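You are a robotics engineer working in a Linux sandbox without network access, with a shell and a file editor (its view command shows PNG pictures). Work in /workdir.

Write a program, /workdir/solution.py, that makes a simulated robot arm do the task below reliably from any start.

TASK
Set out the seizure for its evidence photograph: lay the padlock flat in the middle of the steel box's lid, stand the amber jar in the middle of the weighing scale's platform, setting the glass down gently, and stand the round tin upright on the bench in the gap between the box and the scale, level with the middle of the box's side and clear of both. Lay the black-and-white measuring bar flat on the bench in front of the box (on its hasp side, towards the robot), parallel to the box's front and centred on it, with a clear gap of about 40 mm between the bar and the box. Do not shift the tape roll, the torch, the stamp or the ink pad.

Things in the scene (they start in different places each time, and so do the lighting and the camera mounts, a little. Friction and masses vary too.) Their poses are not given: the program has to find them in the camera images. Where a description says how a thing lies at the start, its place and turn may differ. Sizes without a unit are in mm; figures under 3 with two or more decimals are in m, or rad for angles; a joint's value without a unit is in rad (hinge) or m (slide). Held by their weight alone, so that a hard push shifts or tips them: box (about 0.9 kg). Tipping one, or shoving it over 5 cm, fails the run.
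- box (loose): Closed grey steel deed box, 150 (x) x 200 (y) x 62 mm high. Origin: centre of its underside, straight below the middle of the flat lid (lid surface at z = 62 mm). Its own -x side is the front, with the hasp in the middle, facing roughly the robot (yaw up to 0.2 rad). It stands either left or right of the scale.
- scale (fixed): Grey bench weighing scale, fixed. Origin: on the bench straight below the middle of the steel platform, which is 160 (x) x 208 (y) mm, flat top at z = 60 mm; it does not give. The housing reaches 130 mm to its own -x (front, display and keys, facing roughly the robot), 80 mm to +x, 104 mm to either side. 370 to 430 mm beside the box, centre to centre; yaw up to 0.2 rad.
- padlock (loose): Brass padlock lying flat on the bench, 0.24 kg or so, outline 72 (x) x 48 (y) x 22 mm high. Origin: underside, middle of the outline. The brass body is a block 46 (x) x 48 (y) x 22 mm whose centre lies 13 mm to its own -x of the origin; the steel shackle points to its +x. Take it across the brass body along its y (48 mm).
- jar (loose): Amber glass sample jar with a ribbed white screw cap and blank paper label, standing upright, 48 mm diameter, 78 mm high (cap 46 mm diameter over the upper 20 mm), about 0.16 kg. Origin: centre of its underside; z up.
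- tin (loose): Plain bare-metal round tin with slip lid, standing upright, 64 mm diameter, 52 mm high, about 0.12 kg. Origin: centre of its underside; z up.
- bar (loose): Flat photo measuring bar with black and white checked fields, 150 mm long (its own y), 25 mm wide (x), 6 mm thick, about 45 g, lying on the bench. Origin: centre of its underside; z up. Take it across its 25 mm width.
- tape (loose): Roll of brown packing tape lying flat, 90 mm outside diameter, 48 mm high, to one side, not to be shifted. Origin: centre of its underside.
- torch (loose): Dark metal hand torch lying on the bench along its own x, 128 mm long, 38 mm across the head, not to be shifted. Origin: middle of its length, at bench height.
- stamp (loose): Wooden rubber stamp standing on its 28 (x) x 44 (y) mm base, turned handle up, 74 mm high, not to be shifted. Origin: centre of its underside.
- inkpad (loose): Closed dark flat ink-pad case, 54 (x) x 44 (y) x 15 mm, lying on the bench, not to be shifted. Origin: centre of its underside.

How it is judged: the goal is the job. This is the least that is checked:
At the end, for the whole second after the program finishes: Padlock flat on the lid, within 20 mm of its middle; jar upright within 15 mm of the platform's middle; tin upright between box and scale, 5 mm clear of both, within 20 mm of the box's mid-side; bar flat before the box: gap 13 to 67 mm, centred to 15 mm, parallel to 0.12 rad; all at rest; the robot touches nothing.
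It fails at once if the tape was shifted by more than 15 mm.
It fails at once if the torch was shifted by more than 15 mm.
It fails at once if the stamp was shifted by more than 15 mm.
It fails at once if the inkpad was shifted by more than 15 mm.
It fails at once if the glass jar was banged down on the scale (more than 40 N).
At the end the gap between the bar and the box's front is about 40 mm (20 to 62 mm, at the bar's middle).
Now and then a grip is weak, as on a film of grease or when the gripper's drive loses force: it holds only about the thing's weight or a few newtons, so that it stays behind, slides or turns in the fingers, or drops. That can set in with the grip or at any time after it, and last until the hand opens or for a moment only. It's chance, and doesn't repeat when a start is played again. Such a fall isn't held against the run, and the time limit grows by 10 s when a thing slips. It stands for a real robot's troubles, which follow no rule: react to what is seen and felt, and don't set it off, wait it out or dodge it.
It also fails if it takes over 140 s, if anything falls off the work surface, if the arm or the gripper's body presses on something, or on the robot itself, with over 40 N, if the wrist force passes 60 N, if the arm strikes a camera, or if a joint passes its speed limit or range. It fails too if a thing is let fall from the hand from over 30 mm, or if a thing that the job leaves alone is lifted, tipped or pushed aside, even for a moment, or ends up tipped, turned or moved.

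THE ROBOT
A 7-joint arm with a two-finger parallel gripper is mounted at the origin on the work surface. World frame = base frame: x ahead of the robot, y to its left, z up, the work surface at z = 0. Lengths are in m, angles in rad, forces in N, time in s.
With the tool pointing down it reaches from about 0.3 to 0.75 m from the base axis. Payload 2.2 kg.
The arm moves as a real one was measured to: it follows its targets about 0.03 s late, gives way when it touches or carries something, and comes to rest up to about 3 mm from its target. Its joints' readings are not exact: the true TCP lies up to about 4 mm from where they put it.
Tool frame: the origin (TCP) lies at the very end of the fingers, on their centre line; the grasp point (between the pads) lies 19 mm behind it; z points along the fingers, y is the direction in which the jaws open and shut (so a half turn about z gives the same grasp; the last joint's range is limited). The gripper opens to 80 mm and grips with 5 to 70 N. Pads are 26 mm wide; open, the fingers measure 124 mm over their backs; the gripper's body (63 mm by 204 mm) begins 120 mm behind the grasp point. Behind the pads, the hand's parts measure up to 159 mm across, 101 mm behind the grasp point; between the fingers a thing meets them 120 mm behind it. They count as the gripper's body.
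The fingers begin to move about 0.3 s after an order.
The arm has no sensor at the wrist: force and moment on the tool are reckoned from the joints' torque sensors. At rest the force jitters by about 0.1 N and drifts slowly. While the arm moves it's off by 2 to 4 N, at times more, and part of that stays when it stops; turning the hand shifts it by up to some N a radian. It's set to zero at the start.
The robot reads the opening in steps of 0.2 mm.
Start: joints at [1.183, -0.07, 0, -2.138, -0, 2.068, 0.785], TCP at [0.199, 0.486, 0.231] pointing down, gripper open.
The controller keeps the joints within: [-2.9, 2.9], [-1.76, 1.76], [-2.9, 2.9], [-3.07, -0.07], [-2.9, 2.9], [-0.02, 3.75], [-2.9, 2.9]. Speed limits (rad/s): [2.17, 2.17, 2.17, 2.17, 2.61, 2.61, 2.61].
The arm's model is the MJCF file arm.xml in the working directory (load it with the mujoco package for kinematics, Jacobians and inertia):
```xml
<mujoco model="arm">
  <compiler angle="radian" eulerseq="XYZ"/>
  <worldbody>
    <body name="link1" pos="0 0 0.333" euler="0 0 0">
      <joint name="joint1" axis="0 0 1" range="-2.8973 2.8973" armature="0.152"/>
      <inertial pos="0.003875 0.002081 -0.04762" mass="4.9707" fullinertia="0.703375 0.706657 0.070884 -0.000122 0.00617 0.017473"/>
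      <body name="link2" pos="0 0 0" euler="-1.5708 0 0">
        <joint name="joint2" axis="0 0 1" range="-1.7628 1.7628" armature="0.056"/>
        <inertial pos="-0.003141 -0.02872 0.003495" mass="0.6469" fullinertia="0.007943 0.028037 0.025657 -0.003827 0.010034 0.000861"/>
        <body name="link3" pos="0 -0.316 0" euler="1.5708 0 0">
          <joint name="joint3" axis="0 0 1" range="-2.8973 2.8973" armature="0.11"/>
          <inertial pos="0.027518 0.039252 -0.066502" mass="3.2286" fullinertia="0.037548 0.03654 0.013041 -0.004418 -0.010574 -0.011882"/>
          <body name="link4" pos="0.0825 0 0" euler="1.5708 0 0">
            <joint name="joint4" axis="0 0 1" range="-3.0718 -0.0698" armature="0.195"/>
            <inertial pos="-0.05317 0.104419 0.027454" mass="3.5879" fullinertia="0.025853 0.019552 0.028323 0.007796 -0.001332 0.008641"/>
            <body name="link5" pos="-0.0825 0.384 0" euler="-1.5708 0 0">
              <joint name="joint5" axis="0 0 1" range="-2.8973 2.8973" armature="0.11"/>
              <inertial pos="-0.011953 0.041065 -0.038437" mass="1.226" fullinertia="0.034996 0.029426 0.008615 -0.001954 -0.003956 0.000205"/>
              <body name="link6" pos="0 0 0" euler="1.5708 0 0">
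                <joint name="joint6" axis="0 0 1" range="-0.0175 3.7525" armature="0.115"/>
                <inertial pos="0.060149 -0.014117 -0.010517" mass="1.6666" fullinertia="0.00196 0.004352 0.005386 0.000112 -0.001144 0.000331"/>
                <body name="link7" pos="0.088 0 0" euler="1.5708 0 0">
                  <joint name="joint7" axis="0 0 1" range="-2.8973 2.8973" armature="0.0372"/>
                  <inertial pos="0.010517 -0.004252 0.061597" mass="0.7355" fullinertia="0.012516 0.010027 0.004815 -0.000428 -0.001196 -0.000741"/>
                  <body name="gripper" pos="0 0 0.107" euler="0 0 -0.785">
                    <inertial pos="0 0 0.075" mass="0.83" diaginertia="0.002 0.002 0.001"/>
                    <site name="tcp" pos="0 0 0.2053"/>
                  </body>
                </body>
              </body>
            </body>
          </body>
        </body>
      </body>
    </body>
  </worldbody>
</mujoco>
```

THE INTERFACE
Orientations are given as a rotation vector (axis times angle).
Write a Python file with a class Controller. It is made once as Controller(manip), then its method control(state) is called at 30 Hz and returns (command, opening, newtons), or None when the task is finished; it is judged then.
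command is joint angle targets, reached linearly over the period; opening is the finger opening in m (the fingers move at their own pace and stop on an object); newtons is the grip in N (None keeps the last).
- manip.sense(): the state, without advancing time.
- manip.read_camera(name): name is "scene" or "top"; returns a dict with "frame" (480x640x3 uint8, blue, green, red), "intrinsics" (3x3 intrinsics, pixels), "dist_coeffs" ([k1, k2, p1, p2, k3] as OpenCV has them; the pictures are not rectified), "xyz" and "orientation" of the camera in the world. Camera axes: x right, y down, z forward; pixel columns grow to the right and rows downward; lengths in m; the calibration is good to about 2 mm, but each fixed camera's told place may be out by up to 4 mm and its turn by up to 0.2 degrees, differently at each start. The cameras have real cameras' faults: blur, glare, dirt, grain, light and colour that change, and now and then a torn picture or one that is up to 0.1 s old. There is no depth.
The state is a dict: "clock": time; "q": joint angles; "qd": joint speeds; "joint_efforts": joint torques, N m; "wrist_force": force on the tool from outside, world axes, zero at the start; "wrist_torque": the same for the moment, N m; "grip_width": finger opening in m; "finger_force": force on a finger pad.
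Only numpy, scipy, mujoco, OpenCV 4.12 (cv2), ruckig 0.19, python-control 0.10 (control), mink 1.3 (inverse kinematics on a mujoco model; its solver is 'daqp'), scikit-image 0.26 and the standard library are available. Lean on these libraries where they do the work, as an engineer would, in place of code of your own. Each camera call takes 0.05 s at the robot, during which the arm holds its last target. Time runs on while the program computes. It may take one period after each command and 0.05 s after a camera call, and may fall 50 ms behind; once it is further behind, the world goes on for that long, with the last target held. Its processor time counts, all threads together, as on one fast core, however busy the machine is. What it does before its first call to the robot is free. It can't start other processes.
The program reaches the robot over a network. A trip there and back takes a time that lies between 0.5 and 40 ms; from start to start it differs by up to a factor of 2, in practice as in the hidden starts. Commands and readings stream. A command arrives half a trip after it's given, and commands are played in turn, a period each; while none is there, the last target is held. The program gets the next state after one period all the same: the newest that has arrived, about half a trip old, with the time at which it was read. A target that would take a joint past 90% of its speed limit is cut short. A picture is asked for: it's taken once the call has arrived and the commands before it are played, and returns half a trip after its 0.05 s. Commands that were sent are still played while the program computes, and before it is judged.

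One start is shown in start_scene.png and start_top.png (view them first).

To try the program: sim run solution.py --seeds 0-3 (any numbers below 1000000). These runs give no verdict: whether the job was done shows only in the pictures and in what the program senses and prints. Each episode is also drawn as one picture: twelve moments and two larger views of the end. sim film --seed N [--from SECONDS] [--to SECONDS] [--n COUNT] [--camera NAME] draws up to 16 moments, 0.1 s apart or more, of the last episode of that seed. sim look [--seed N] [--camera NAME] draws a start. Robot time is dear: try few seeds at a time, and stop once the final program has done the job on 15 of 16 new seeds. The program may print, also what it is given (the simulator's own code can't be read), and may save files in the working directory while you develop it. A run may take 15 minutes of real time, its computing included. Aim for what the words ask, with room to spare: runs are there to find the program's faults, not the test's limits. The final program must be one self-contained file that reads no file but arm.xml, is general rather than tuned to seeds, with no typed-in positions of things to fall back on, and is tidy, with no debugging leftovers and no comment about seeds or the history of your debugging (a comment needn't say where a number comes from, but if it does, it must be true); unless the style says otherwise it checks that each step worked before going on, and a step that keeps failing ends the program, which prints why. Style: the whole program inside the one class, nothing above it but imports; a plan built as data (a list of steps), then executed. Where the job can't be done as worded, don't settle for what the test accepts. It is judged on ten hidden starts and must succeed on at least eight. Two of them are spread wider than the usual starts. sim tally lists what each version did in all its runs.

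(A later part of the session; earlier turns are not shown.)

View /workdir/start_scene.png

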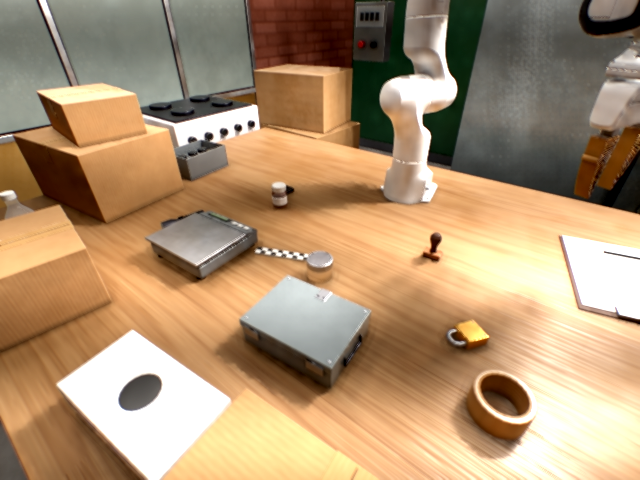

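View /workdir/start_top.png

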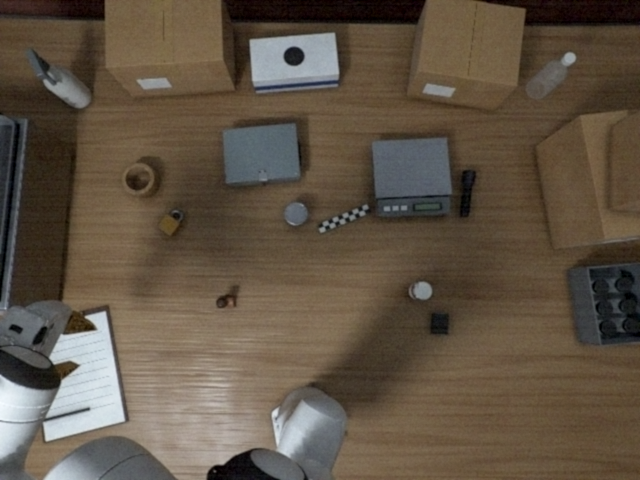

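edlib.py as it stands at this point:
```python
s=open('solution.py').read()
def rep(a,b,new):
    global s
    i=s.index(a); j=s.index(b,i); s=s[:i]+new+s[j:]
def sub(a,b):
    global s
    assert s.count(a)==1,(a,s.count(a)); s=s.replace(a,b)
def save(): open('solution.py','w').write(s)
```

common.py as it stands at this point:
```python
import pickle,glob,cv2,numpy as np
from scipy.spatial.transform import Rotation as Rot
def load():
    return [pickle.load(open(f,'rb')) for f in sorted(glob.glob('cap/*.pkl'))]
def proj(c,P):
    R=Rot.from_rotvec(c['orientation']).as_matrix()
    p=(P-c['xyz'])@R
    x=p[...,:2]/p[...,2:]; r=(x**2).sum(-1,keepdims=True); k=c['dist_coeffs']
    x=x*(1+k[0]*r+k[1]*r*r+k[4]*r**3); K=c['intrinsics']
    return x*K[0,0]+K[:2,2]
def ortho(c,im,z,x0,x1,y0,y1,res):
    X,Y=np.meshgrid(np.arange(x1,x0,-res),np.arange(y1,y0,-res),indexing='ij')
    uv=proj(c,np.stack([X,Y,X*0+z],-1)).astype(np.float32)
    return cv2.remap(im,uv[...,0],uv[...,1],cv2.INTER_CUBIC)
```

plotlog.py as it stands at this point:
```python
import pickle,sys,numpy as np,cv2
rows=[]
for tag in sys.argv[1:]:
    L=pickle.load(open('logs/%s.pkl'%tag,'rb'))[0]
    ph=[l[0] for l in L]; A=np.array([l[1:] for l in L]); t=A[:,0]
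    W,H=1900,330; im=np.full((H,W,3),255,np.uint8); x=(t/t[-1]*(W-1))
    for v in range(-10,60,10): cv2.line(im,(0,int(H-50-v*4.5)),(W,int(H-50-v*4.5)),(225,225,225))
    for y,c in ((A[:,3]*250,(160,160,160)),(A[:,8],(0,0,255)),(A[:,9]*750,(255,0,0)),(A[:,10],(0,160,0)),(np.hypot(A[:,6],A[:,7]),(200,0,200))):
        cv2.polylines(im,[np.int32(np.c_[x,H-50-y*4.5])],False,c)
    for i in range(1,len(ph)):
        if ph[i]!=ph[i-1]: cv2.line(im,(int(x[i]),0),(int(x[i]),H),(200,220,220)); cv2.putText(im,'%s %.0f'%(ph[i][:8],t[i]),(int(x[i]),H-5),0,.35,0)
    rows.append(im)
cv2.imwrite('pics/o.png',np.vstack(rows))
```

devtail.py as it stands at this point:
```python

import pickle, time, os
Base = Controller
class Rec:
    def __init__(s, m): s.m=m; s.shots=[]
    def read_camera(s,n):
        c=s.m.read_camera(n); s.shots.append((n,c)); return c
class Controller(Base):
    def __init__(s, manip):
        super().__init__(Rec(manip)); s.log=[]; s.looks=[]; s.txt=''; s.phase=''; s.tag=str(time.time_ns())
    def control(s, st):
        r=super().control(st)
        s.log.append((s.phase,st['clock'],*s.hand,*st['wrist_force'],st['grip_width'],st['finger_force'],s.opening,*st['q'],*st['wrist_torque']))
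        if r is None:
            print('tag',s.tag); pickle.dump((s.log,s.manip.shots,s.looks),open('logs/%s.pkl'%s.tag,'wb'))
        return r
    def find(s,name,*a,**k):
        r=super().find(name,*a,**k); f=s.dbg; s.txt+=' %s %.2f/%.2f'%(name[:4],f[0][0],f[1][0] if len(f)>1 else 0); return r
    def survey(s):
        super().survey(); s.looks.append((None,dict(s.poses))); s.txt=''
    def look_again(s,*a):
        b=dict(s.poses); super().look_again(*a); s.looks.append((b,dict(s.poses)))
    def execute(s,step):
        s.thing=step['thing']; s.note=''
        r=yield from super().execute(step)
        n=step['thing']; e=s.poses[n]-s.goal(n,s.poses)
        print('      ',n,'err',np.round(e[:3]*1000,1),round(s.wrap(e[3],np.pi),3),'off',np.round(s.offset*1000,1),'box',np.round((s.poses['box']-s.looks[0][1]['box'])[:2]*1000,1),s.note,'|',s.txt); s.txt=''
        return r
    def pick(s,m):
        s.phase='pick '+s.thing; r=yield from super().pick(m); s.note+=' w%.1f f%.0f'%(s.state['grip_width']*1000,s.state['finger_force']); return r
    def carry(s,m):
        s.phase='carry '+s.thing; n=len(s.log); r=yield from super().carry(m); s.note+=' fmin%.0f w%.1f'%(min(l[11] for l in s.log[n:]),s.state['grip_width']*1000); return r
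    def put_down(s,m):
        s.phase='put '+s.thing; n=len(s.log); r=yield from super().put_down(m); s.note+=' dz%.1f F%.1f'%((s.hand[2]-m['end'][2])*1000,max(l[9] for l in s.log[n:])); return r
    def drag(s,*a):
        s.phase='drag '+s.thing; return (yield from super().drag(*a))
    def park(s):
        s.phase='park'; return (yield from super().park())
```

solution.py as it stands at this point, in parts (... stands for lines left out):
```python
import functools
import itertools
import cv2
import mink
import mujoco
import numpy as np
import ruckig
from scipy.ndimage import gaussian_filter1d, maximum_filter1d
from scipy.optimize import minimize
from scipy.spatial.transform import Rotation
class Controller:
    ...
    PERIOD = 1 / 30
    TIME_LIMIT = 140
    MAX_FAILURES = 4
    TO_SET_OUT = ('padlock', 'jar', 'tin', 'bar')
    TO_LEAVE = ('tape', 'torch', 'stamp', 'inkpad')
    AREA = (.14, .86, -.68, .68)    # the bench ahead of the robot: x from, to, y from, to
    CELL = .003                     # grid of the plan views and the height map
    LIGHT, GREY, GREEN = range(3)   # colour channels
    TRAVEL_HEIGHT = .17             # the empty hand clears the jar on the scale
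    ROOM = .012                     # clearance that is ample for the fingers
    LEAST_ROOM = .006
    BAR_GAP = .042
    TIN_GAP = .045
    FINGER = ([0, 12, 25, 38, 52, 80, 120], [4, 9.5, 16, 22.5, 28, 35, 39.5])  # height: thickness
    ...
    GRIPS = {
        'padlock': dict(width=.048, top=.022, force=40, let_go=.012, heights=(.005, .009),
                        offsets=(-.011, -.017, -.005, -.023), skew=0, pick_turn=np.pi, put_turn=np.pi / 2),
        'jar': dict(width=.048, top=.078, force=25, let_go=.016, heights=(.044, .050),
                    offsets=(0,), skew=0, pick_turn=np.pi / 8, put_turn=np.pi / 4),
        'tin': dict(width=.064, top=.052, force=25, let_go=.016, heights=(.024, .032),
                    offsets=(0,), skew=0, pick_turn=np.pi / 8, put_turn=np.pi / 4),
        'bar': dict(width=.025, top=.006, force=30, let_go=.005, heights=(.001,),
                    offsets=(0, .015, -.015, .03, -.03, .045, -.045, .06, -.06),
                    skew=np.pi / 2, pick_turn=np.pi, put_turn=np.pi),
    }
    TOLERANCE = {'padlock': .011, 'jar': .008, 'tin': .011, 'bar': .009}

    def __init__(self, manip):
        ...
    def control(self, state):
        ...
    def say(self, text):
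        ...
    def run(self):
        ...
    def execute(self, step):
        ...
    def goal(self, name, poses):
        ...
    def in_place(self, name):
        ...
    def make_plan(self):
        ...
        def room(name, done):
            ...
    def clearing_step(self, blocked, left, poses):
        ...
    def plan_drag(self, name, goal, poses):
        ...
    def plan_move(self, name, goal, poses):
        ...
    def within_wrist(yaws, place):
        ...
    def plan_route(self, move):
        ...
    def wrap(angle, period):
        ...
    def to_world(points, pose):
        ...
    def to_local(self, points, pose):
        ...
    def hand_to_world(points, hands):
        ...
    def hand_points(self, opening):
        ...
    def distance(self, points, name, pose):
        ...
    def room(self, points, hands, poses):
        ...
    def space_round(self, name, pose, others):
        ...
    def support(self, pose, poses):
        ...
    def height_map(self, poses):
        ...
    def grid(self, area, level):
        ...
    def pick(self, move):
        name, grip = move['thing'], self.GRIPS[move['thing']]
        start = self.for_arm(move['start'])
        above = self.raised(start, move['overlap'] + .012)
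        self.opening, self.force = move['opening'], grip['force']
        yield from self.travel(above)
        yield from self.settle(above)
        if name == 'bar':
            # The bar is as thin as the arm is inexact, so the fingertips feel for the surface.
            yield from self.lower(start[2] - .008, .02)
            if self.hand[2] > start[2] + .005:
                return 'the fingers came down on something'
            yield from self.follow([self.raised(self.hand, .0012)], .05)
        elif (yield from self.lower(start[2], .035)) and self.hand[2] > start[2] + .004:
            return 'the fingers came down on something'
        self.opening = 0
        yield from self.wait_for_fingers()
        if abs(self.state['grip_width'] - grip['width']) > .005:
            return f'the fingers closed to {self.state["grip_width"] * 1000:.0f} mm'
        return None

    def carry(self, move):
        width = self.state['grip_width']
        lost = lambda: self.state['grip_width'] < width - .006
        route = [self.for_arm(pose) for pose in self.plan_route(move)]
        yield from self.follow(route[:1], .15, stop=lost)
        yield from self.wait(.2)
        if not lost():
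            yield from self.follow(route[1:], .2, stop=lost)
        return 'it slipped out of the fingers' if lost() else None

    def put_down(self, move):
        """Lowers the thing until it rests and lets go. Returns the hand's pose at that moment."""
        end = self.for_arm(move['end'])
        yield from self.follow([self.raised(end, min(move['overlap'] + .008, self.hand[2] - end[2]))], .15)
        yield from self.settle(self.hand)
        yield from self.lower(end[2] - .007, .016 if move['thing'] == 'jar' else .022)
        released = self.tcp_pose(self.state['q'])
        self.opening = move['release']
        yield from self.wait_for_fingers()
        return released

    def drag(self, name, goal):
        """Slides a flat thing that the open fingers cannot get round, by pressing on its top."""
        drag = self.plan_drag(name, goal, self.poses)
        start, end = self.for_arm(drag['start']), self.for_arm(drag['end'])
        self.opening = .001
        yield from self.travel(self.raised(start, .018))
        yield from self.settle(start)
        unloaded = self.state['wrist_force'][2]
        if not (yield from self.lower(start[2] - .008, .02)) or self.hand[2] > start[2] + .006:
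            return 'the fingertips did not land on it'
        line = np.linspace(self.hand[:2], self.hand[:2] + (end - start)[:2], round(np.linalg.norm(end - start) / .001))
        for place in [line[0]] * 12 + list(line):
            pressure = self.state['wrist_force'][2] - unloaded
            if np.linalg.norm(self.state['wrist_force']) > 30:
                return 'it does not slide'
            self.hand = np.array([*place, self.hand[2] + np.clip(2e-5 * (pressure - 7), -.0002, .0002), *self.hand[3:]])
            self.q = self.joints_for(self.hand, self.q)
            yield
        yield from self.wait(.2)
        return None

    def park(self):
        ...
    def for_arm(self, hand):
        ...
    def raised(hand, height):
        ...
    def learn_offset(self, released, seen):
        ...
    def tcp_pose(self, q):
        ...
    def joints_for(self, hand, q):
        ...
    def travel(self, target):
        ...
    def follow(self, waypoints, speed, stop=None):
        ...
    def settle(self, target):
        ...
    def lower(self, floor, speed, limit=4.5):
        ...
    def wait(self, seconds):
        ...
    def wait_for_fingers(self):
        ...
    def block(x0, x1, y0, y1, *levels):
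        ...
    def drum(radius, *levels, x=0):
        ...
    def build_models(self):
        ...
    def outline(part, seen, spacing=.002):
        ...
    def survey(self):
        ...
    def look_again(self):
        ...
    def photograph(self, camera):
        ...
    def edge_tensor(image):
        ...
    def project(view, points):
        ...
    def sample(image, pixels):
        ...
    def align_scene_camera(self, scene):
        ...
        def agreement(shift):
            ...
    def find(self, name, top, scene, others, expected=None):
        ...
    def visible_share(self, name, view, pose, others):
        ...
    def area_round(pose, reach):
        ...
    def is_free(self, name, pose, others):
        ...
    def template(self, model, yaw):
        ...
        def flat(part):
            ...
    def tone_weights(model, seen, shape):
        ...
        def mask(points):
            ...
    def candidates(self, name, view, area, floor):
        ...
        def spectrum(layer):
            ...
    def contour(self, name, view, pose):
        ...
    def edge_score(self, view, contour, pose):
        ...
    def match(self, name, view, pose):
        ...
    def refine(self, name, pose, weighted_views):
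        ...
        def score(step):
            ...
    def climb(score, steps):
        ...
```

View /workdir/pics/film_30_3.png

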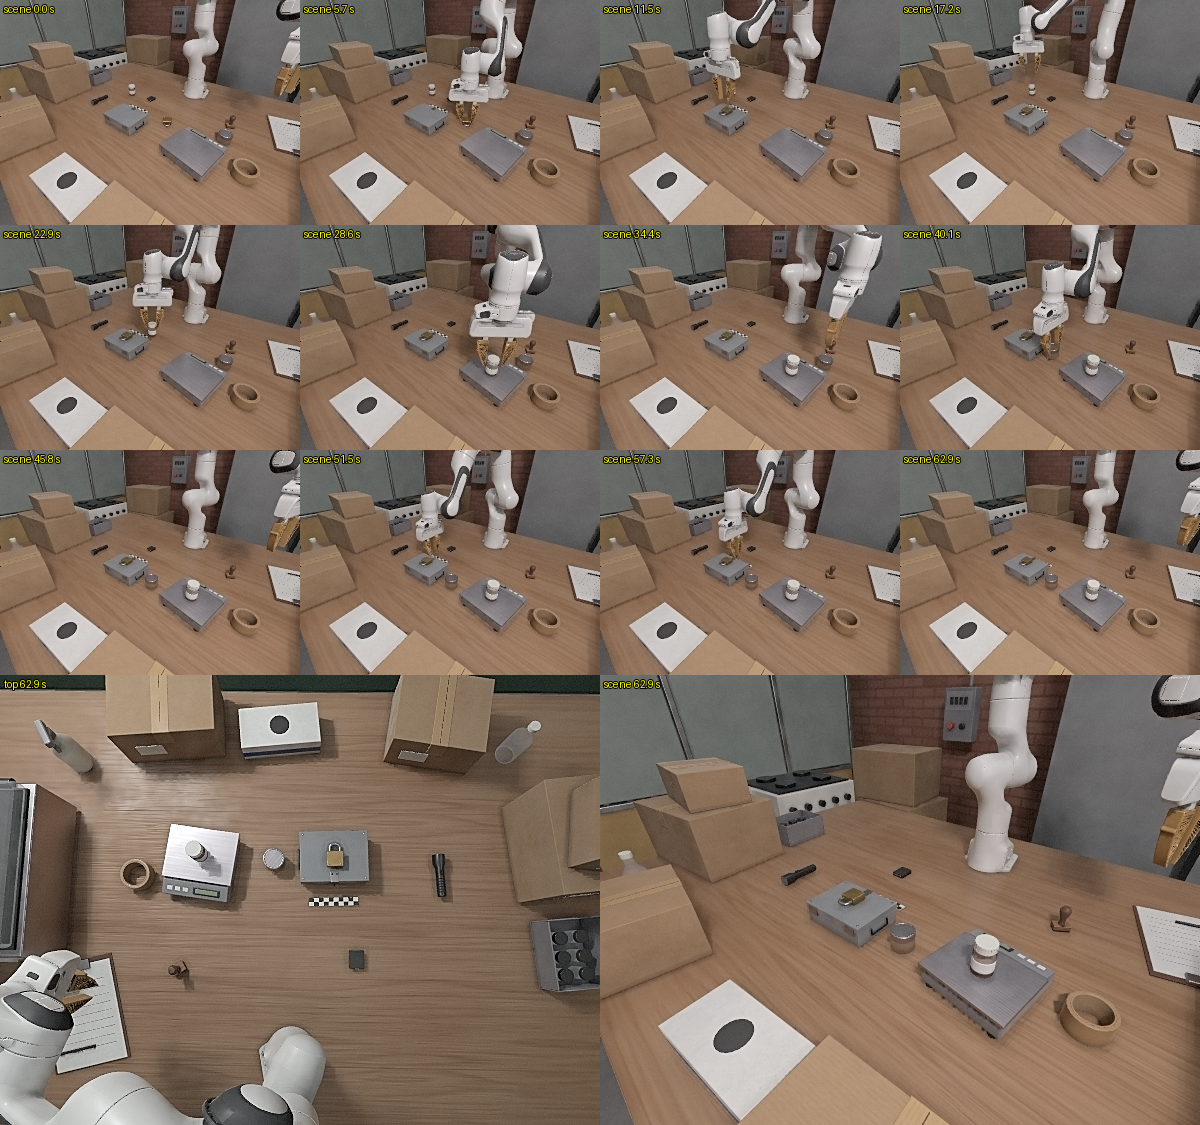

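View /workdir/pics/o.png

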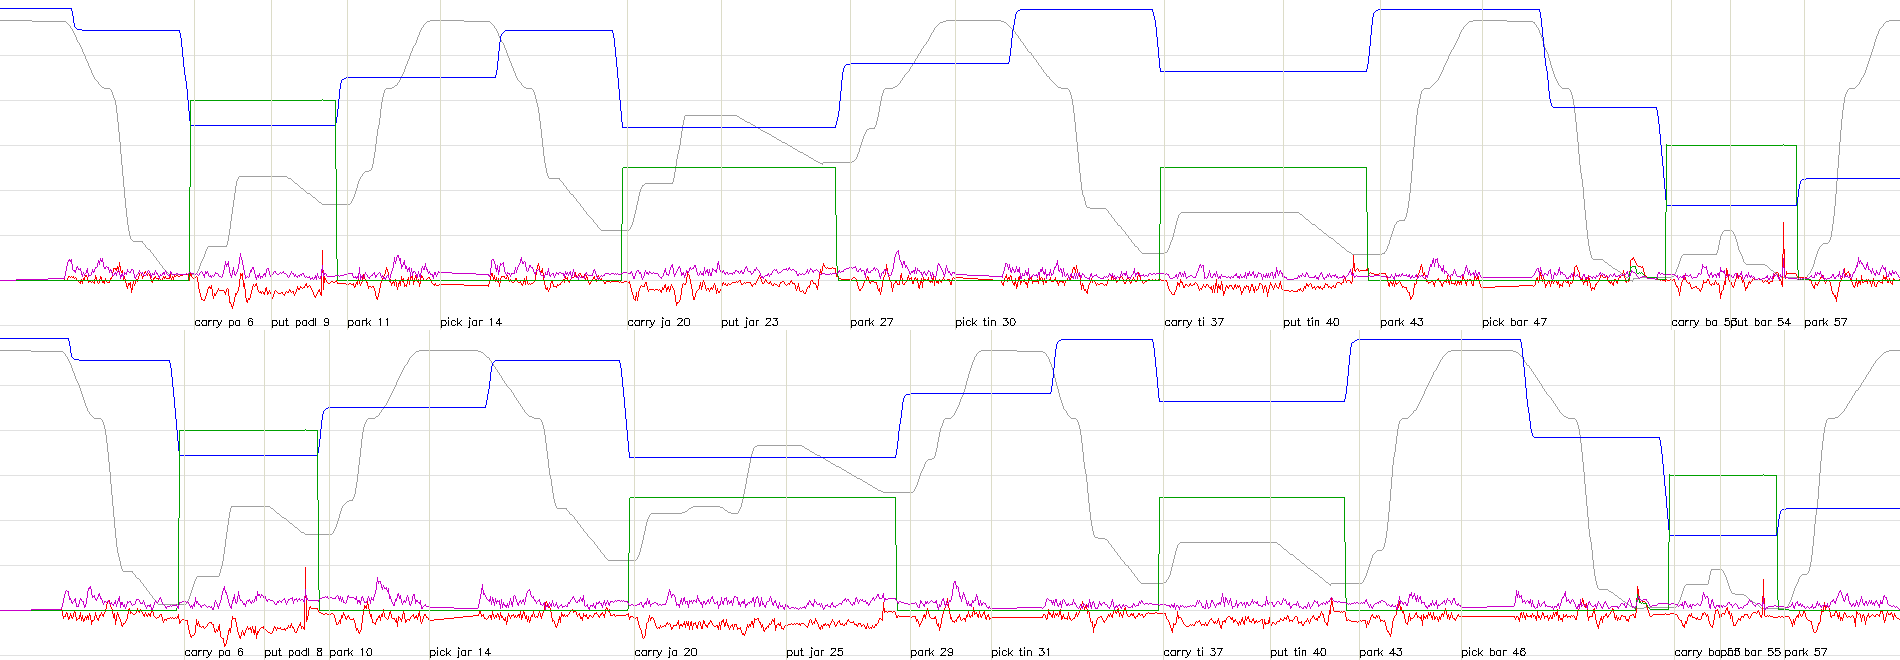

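```bash
cd /workdir; cat > ed3.py <<'E'
from edlib import *
sub("if abs(self.state['grip_width'] - grip['width']) > .005:","if not -.010 < self.state['grip_width'] - grip['width'] < .003:   # the pads give")
sub("top=.006, force=30","top=.006, force=20")
rep("    def carry(self","    def drag(self",'''    def carry(self, move):
        width = self.state['grip_width']

        def slipped():
            return self.state['grip_width'] < width - .007

        route = [self.for_arm(pose) for pose in self.plan_route(move)]
        yield from self.follow(route[:1], .15, stop=slipped)
        yield from self.wait(.2)
        if not slipped():
            yield from self.follow(route[1:], .2, stop=slipped)
        if not slipped():
            return None
        yield from self.wait_for_fingers()
        if self.state['grip_width'] > .005:
            yield from self.lower(.005, .03)   # it still hangs by some other part
        return 'it slipped'

    def put_down(self, move):
        """Lowers the thing until it rests and lets go. Returns the hand's pose at that moment."""
        end, speed = self.for_arm(move['end']), .016 if move['thing'] == 'jar' else .02
        yield from self.follow([self.raised(end, min(move['overlap'] + .008, self.hand[2] - end[2]))], .15)
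        yield from self.settle(self.hand)
        yield from self.lower(end[2] - .007, speed)
        if self.hand[2] > end[2] + .005:
            # It has slid or turned in the fingers: a light grip lets the surface put it straight.
            self.force = 6
            yield from self.wait(.4)
            yield from self.lower(end[2], speed, limit=11)
        released = self.tcp_pose(self.state['q'])
        self.opening = move['release']
        yield from self.wait_for_fingers()
        return released

''')
save()
s=open('devtail.py').read()
s=s.replace("""        c=s.m.read_camera(n); s.shots.append((n,c)); return c""","""        return s.m.read_camera(n)""")
s=s.replace("    def survey(s):","""    def photograph(s,n):
        v=super().photograph(n); d={k:v[k] for k in ('intrinsics','dist_coeffs','orientation')}; d['xyz']=v['xyz']-(s.scene_shift if n=='scene' and s.scene_shift is not None else 0)
        d['frame']=np.uint8(v['image']+.5); s.manip.shots.append((n,d)); return v
    def survey(s):""")
s=s.replace("s.txt+=' %s %.2f/%.2f'%(name[:4],f[0][0],f[1][0] if len(f)>1 else 0)","s.txt+=' %s %.2f/%.2f'%(name[:4],f[0][0],max([0]+[x[0] for x in f if np.linalg.norm((x[1]-r)[:3])>.01])) if name==getattr(s,'thing',0) or f[0][0]<.7 else ''")
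open('devtail.py','w').write(s)
E
python ed3.py; python - <<'E'
from common import *
import re
t=open('cap.log').read().split('seed ')
for i,d in enumerate(load()):
    x=d['scene'][0]['xyz'][0]
    print(i,[b.split(':')[0] for b in t if ('%.8f'%x)[:8] in b],end=' ')
E
```

```text
0 [] 1 [] 2 [] 3 [] 4 ['7'] 5 ['5'] 6 ['4'] 7 ['6'] 8 ['9'] 9 ['11'] 10 ['8'] 11 ['10'] 12 ['12'] 13 ['13'] 14 ['14'] 15 ['15'] 16 ['16'] 17 ['17'] 18 ['18'] 19 ['19'] 20 ['20'] 21 ['22'] 22 ['21'] 23 ['23']
```

```bash
cd /workdir; cat solution.py devtail.py > dev.py; sim run dev.py --seeds 19-23 | grep -v drawn
```

```text
seed 19: ran (77.93 s, 6.21 s of it while the program computed)
  peaks (forces smoothed over 0.04 s; joint_speed as a share of its limit): {'wrist_N': 5.79, 'joint_speed': 0.68}
  printed:
       0.0 s  plan: set out padlock, set out jar, set out tin, drag clear bar, set out bar
           padlock err [-3.7  5.3  0. ] 0.004 off [-0.6 -3.4] box [ 0.2 -0.1]  w46.0 f40 fmin40 w45.3 dz-0.7 F1.8 |  padl 1.06/0.85
      16.7 s  set out padlock: done
           jar err [-3.  -2.1  0. ] -0.029 off [-0.4 -3.5] box [ 0.1 -0. ]  w44.4 f25 fmin25 w44.4 dz-0.0 F2.6 |  jar 1.20/0.50
      34.0 s  set out jar: done
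           tin err [-0.8  0.7  0. ] 0.0 off [-0.5 -3.5] box [ 0.1 -0. ]  w61.2 f25 fmin25 w61.2 dz0.3 F3.1 |  tin 1.99/0.30
      49.5 s  set out tin: done
           bar err [  7.7 218.4   0. ] 1.568 off [-0.5 -3.5] box [ 0.1 -0. ]  |  bar 1.17/0.83
      60.2 s  drag clear bar: done
           bar err [0.5 1.8 0. ] -0.004 off [-1.1 -3.5] box [ 0.4 -0.2]  w21.1 f20 fmin20 w21.1 dz0.5 F6.9 |  bar 1.04/0.66
      75.0 s  set out bar: done
      75.0 s  everything is set out
    tag 1799218686788406842
seed 20: ran (65.05 s, 5.62 s of it while the program computed)
  peaks (forces smoothed over 0.04 s; joint_speed as a share of its limit): {'wrist_N': 5.4, 'joint_speed': 0.68}
  printed:
       0.0 s  plan: set out padlock, set out jar, set out tin, set out bar
           padlock err [ 0.2 -0.4  0. ] 1.539 off [0.4 0. ] box [-1.3 -0.4]  w45.8 f40 fmin40 w45.8 dz0.9 F9.4 |  padl 1.50/1.06
      15.6 s  set out padlock: done
           jar err [ 0.2 -0.7  0. ] -0.205 off [0.  0.8] box [-1.4 -0.3]  w45.3 f25 fmin25 w45.3 dz0.3 F4.7 |  jar 0.91/0.70
      30.9 s  set out jar: done
           tin err [-1.3  2.2  0. ] -0.006 off [0.2 0.9] box [-1.3 -0.4]  w61.8 f25 fmin25 w61.8 dz0.2 F5.7 |  tin 1.90/0.40
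      47.2 s  set out tin: done
           bar err [-0.9 -1.7  0. ] 0.019 off [-0.1  0.8] box [-0.2 -0.2]  w22.6 f20 fmin20 w22.6 dz1.5 F8.0 |  bar 1.07/0.75
      62.0 s  set out bar: done
      62.0 s  everything is set out
    tag 1799218686899225287
seed 21: ran (86.32 s, 6.89 s of it while the program computed)
  peaks (forces smoothed over 0.04 s; joint_speed as a share of its limit): {'wrist_N': 6.01, 'joint_speed': 0.68}
  printed:
       0.0 s  plan: set out padlock, set out jar, set out tin, drag clear bar, set out bar
           padlock err [ 3.7 -1.7  0. ] -1.568 off [-3.8  0.6] box [ 0.4 -0. ]  w45.8 f40 fmin40 w45.8 dz0.1 F7.0 |  padl 1.03/0.74
      13.5 s  set out padlock: done
           jar err [-1.3  2.7  0. ] 0.0 off [-3.6 -0.6] box [ 0.2 -0.2]  w45.3 f25 fmin25 w45.3 dz0.7 F6.6 |  jar 1.47/0.66
      29.4 s  set out jar: done
           tin err [-100.8  433.3    0. ] 0.16 off [-3.6 -0.6] box [ 0.2 -0.1]  w61.8 f25 fmin0 w0.5 |  tin 1.93/0.58
      39.5 s  set out tin: it slipped
      39.5 s  plan: set out tin, drag clear bar, set out bar
           tin err [0.3 1.2 0. ] 0.161 off [-4.2 -0.8] box [ 0.2 -0.2]  w61.4 f25 fmin25 w61.4 dz-1.5 F5.1 |  tin 1.37/0.58
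      55.5 s  set out tin: done
           bar err [  15.4 -570.2    0. ] -1.489 off [-4.2 -0.8] box [ 0.3 -0.2]  |  bar 1.51/1.03
      66.6 s  drag clear bar: done
           bar err [0.7 2.8 0. ] -0.023 off [-4.5 -0.9] box [ 0.5 -0.2]  w21.1 f20 fmin20 w21.1 dz0.4 F8.4 |  bar 1.29/0.88
      83.6 s  set out bar: done
      83.6 s  everything is set out
    tag 1799218686937703084
seed 22: ran (66.87 s, 4.83 s of it while the program computed)
  peaks (forces smoothed over 0.04 s; joint_speed as a share of its limit): {'wrist_N': 6.63, 'joint_speed': 0.65}
  printed:
       0.0 s  plan: set out padlock, set out jar, set out tin, set out bar
           padlock err [-2.9  1.2  0. ] 0.035 off [ 0.1 -1.2] box [0.5 0.4]  w45.8 f40 fmin40 w45.8 dz-0.0 F3.0 |  padl 1.25/0.97
      16.6 s  set out padlock: done
           jar err [-3.  0.  0.] 0.0 off [ 1.5 -1.5] box [0.5 0.4]  w45.3 f25 fmin25 w45.3 dz0.1 F4.1 |  jar 1.07/0.57
      33.5 s  set out jar: done
           tin err [-3.1  0.5  0. ] 0.0 off [ 2.6 -1.1] box [0.5 0.4]  w61.8 f25 fmin25 w61.8 dz0.6 F7.6 |  tin 1.75/0.37
      48.5 s  set out tin: done
           bar err [-2.3 -1.   0. ] 0.015 off [ 3.1 -0.9] box [1.4 0.4]  w22.6 f20 fmin20 w22.6 dz1.0 F12.5 |  bar 1.19/0.88
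      63.9 s  set out bar: done
      63.9 s  everything is set out
    tag 1799218687029180496
seed 23: ran (62.88 s, 5.88 s of it while the program computed)
  peaks (forces smoothed over 0.04 s; joint_speed as a share of its limit): {'wrist_N': 5.13, 'joint_speed': 0.65}
  printed:
       0.0 s  plan: set out padlock, set out jar, set out tin, set out bar
           padlock err [0.3 0.5 0. ] -1.545 off [-0.9  0.1] box [0.8 0.1]  w45.8 f40 fmin40 w45.8 dz-0.6 F3.1 |  padl 1.38/1.06
      14.6 s  set out padlock: done
           jar err [-1.5 -0.9  0. ] 0.393 off [-1.  1.] box [0.8 0.1]  w45.3 f25 fmin25 w45.3 dz0.1 F5.0 |  jar 1.13/0.59
      30.9 s  set out jar: done
           tin err [-1.8 -3.1  0. ] 0.16 off [-0.9  1. ] box [0.8 0.1]  w61.8 f25 fmin25 w61.8 dz0.0 F4.9 |  tin 1.74/0.38
      47.3 s  set out tin: done
           bar err [-0.3 -0.8  0. ] -0.017 off [-0.8  1. ] box [0.5 0.3]  w22.6 f20 fmin20 w22.6 dz1.3 F6.2 |  bar 1.42/0.96
      60.0 s  set out bar: done
      60.0 s  everything is set out
    tag 1799218758847675729
5 run
```

```bash
cd /workdir; python - <<'E'
import pickle,numpy as np
np.set_printoptions(precision=3,suppress=True,linewidth=200)
L=pickle.load(open('logs/1799218686937703084.pkl','rb'))[0]
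A=np.array([l[1:] for l in L if l[0]=='carry tin'])
print(A[:50:2,[0,1,2,3,6,7,8,9,10]]*[1,1,1,1000,1,1,1,1000,1])
E
python plotlog.py 1799218686937703084 1799218686899225287 1799218687029180496 1799218686788406842
```

View /workdir/pics/o.png

```text
[[34.692  0.49   0.389 24.028  0.899  1.374  0.623 61.755 24.997]
 [34.758  0.49   0.389 24.75   0.819  1.465  0.914 62.829  6.826]
 [34.825  0.49   0.389 27.444  0.804  0.906  0.024 63.008  5.509]
 [34.892  0.49   0.389 32.704 -0.619 -0.188 -0.451 63.008  5.426]
 [34.958  0.49   0.389 39.701  0.59   0.773 -2.12  62.829  5.42 ]
 [35.025  0.49   0.389 47.109  1.653  1.433  0.038 62.471  5.418]
 [35.092  0.49   0.389 53.593  0.583  0.506  0.486 61.755  5.412]
 [35.158  0.49   0.389 57.896  1.824  0.321  0.48  55.669  0.   ]
 [35.225  0.49   0.389 59.691  0.516  0.556  0.855 42.423  0.   ]
 [35.292  0.49   0.389 60.     2.13   1.51   0.371 28.998  0.   ]
 [35.358  0.49   0.389 60.     1.336  0.2   -0.117 15.752  0.   ]
 [35.425  0.49   0.389 60.     0.99   1.529 -0.282  4.475  0.   ]
 [35.492  0.49   0.389 60.     0.234  1.758  0.868  1.074  0.   ]
 [35.558  0.49   0.389 60.     0.037  1.189  0.468  0.537  0.   ]
 [35.625  0.49   0.389 60.     0.077  1.154  0.685  0.537  0.   ]
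 [35.692  0.49   0.389 60.    -0.092  1.155  0.772  0.537  0.   ]
 [35.758  0.49   0.389 60.    -0.231  1.194  0.66   0.537  0.   ]
 [35.825  0.49   0.389 60.    -0.171  1.235  0.712  0.537  0.   ]
 [35.892  0.49   0.389 60.    -0.097  1.244  0.741  0.537  0.   ]
 [35.958  0.49   0.389 60.    -0.087  1.371  0.602  0.537  0.   ]
 [36.025  0.49   0.389 60.    -0.166  1.363  0.644  0.537  0.   ]
 [36.092  0.49   0.389 60.    -0.279  1.363  0.672  0.537  0.   ]
 [45.117  0.491  0.389 24.222  0.904  0.742 -0.184 61.397 24.998]
 [45.183  0.491  0.389 25.778  1.075  0.626 -0.282 61.397 24.998]
 [45.25   0.491  0.389 29.776  0.418  0.215 -1.434 61.397 24.997]]
```

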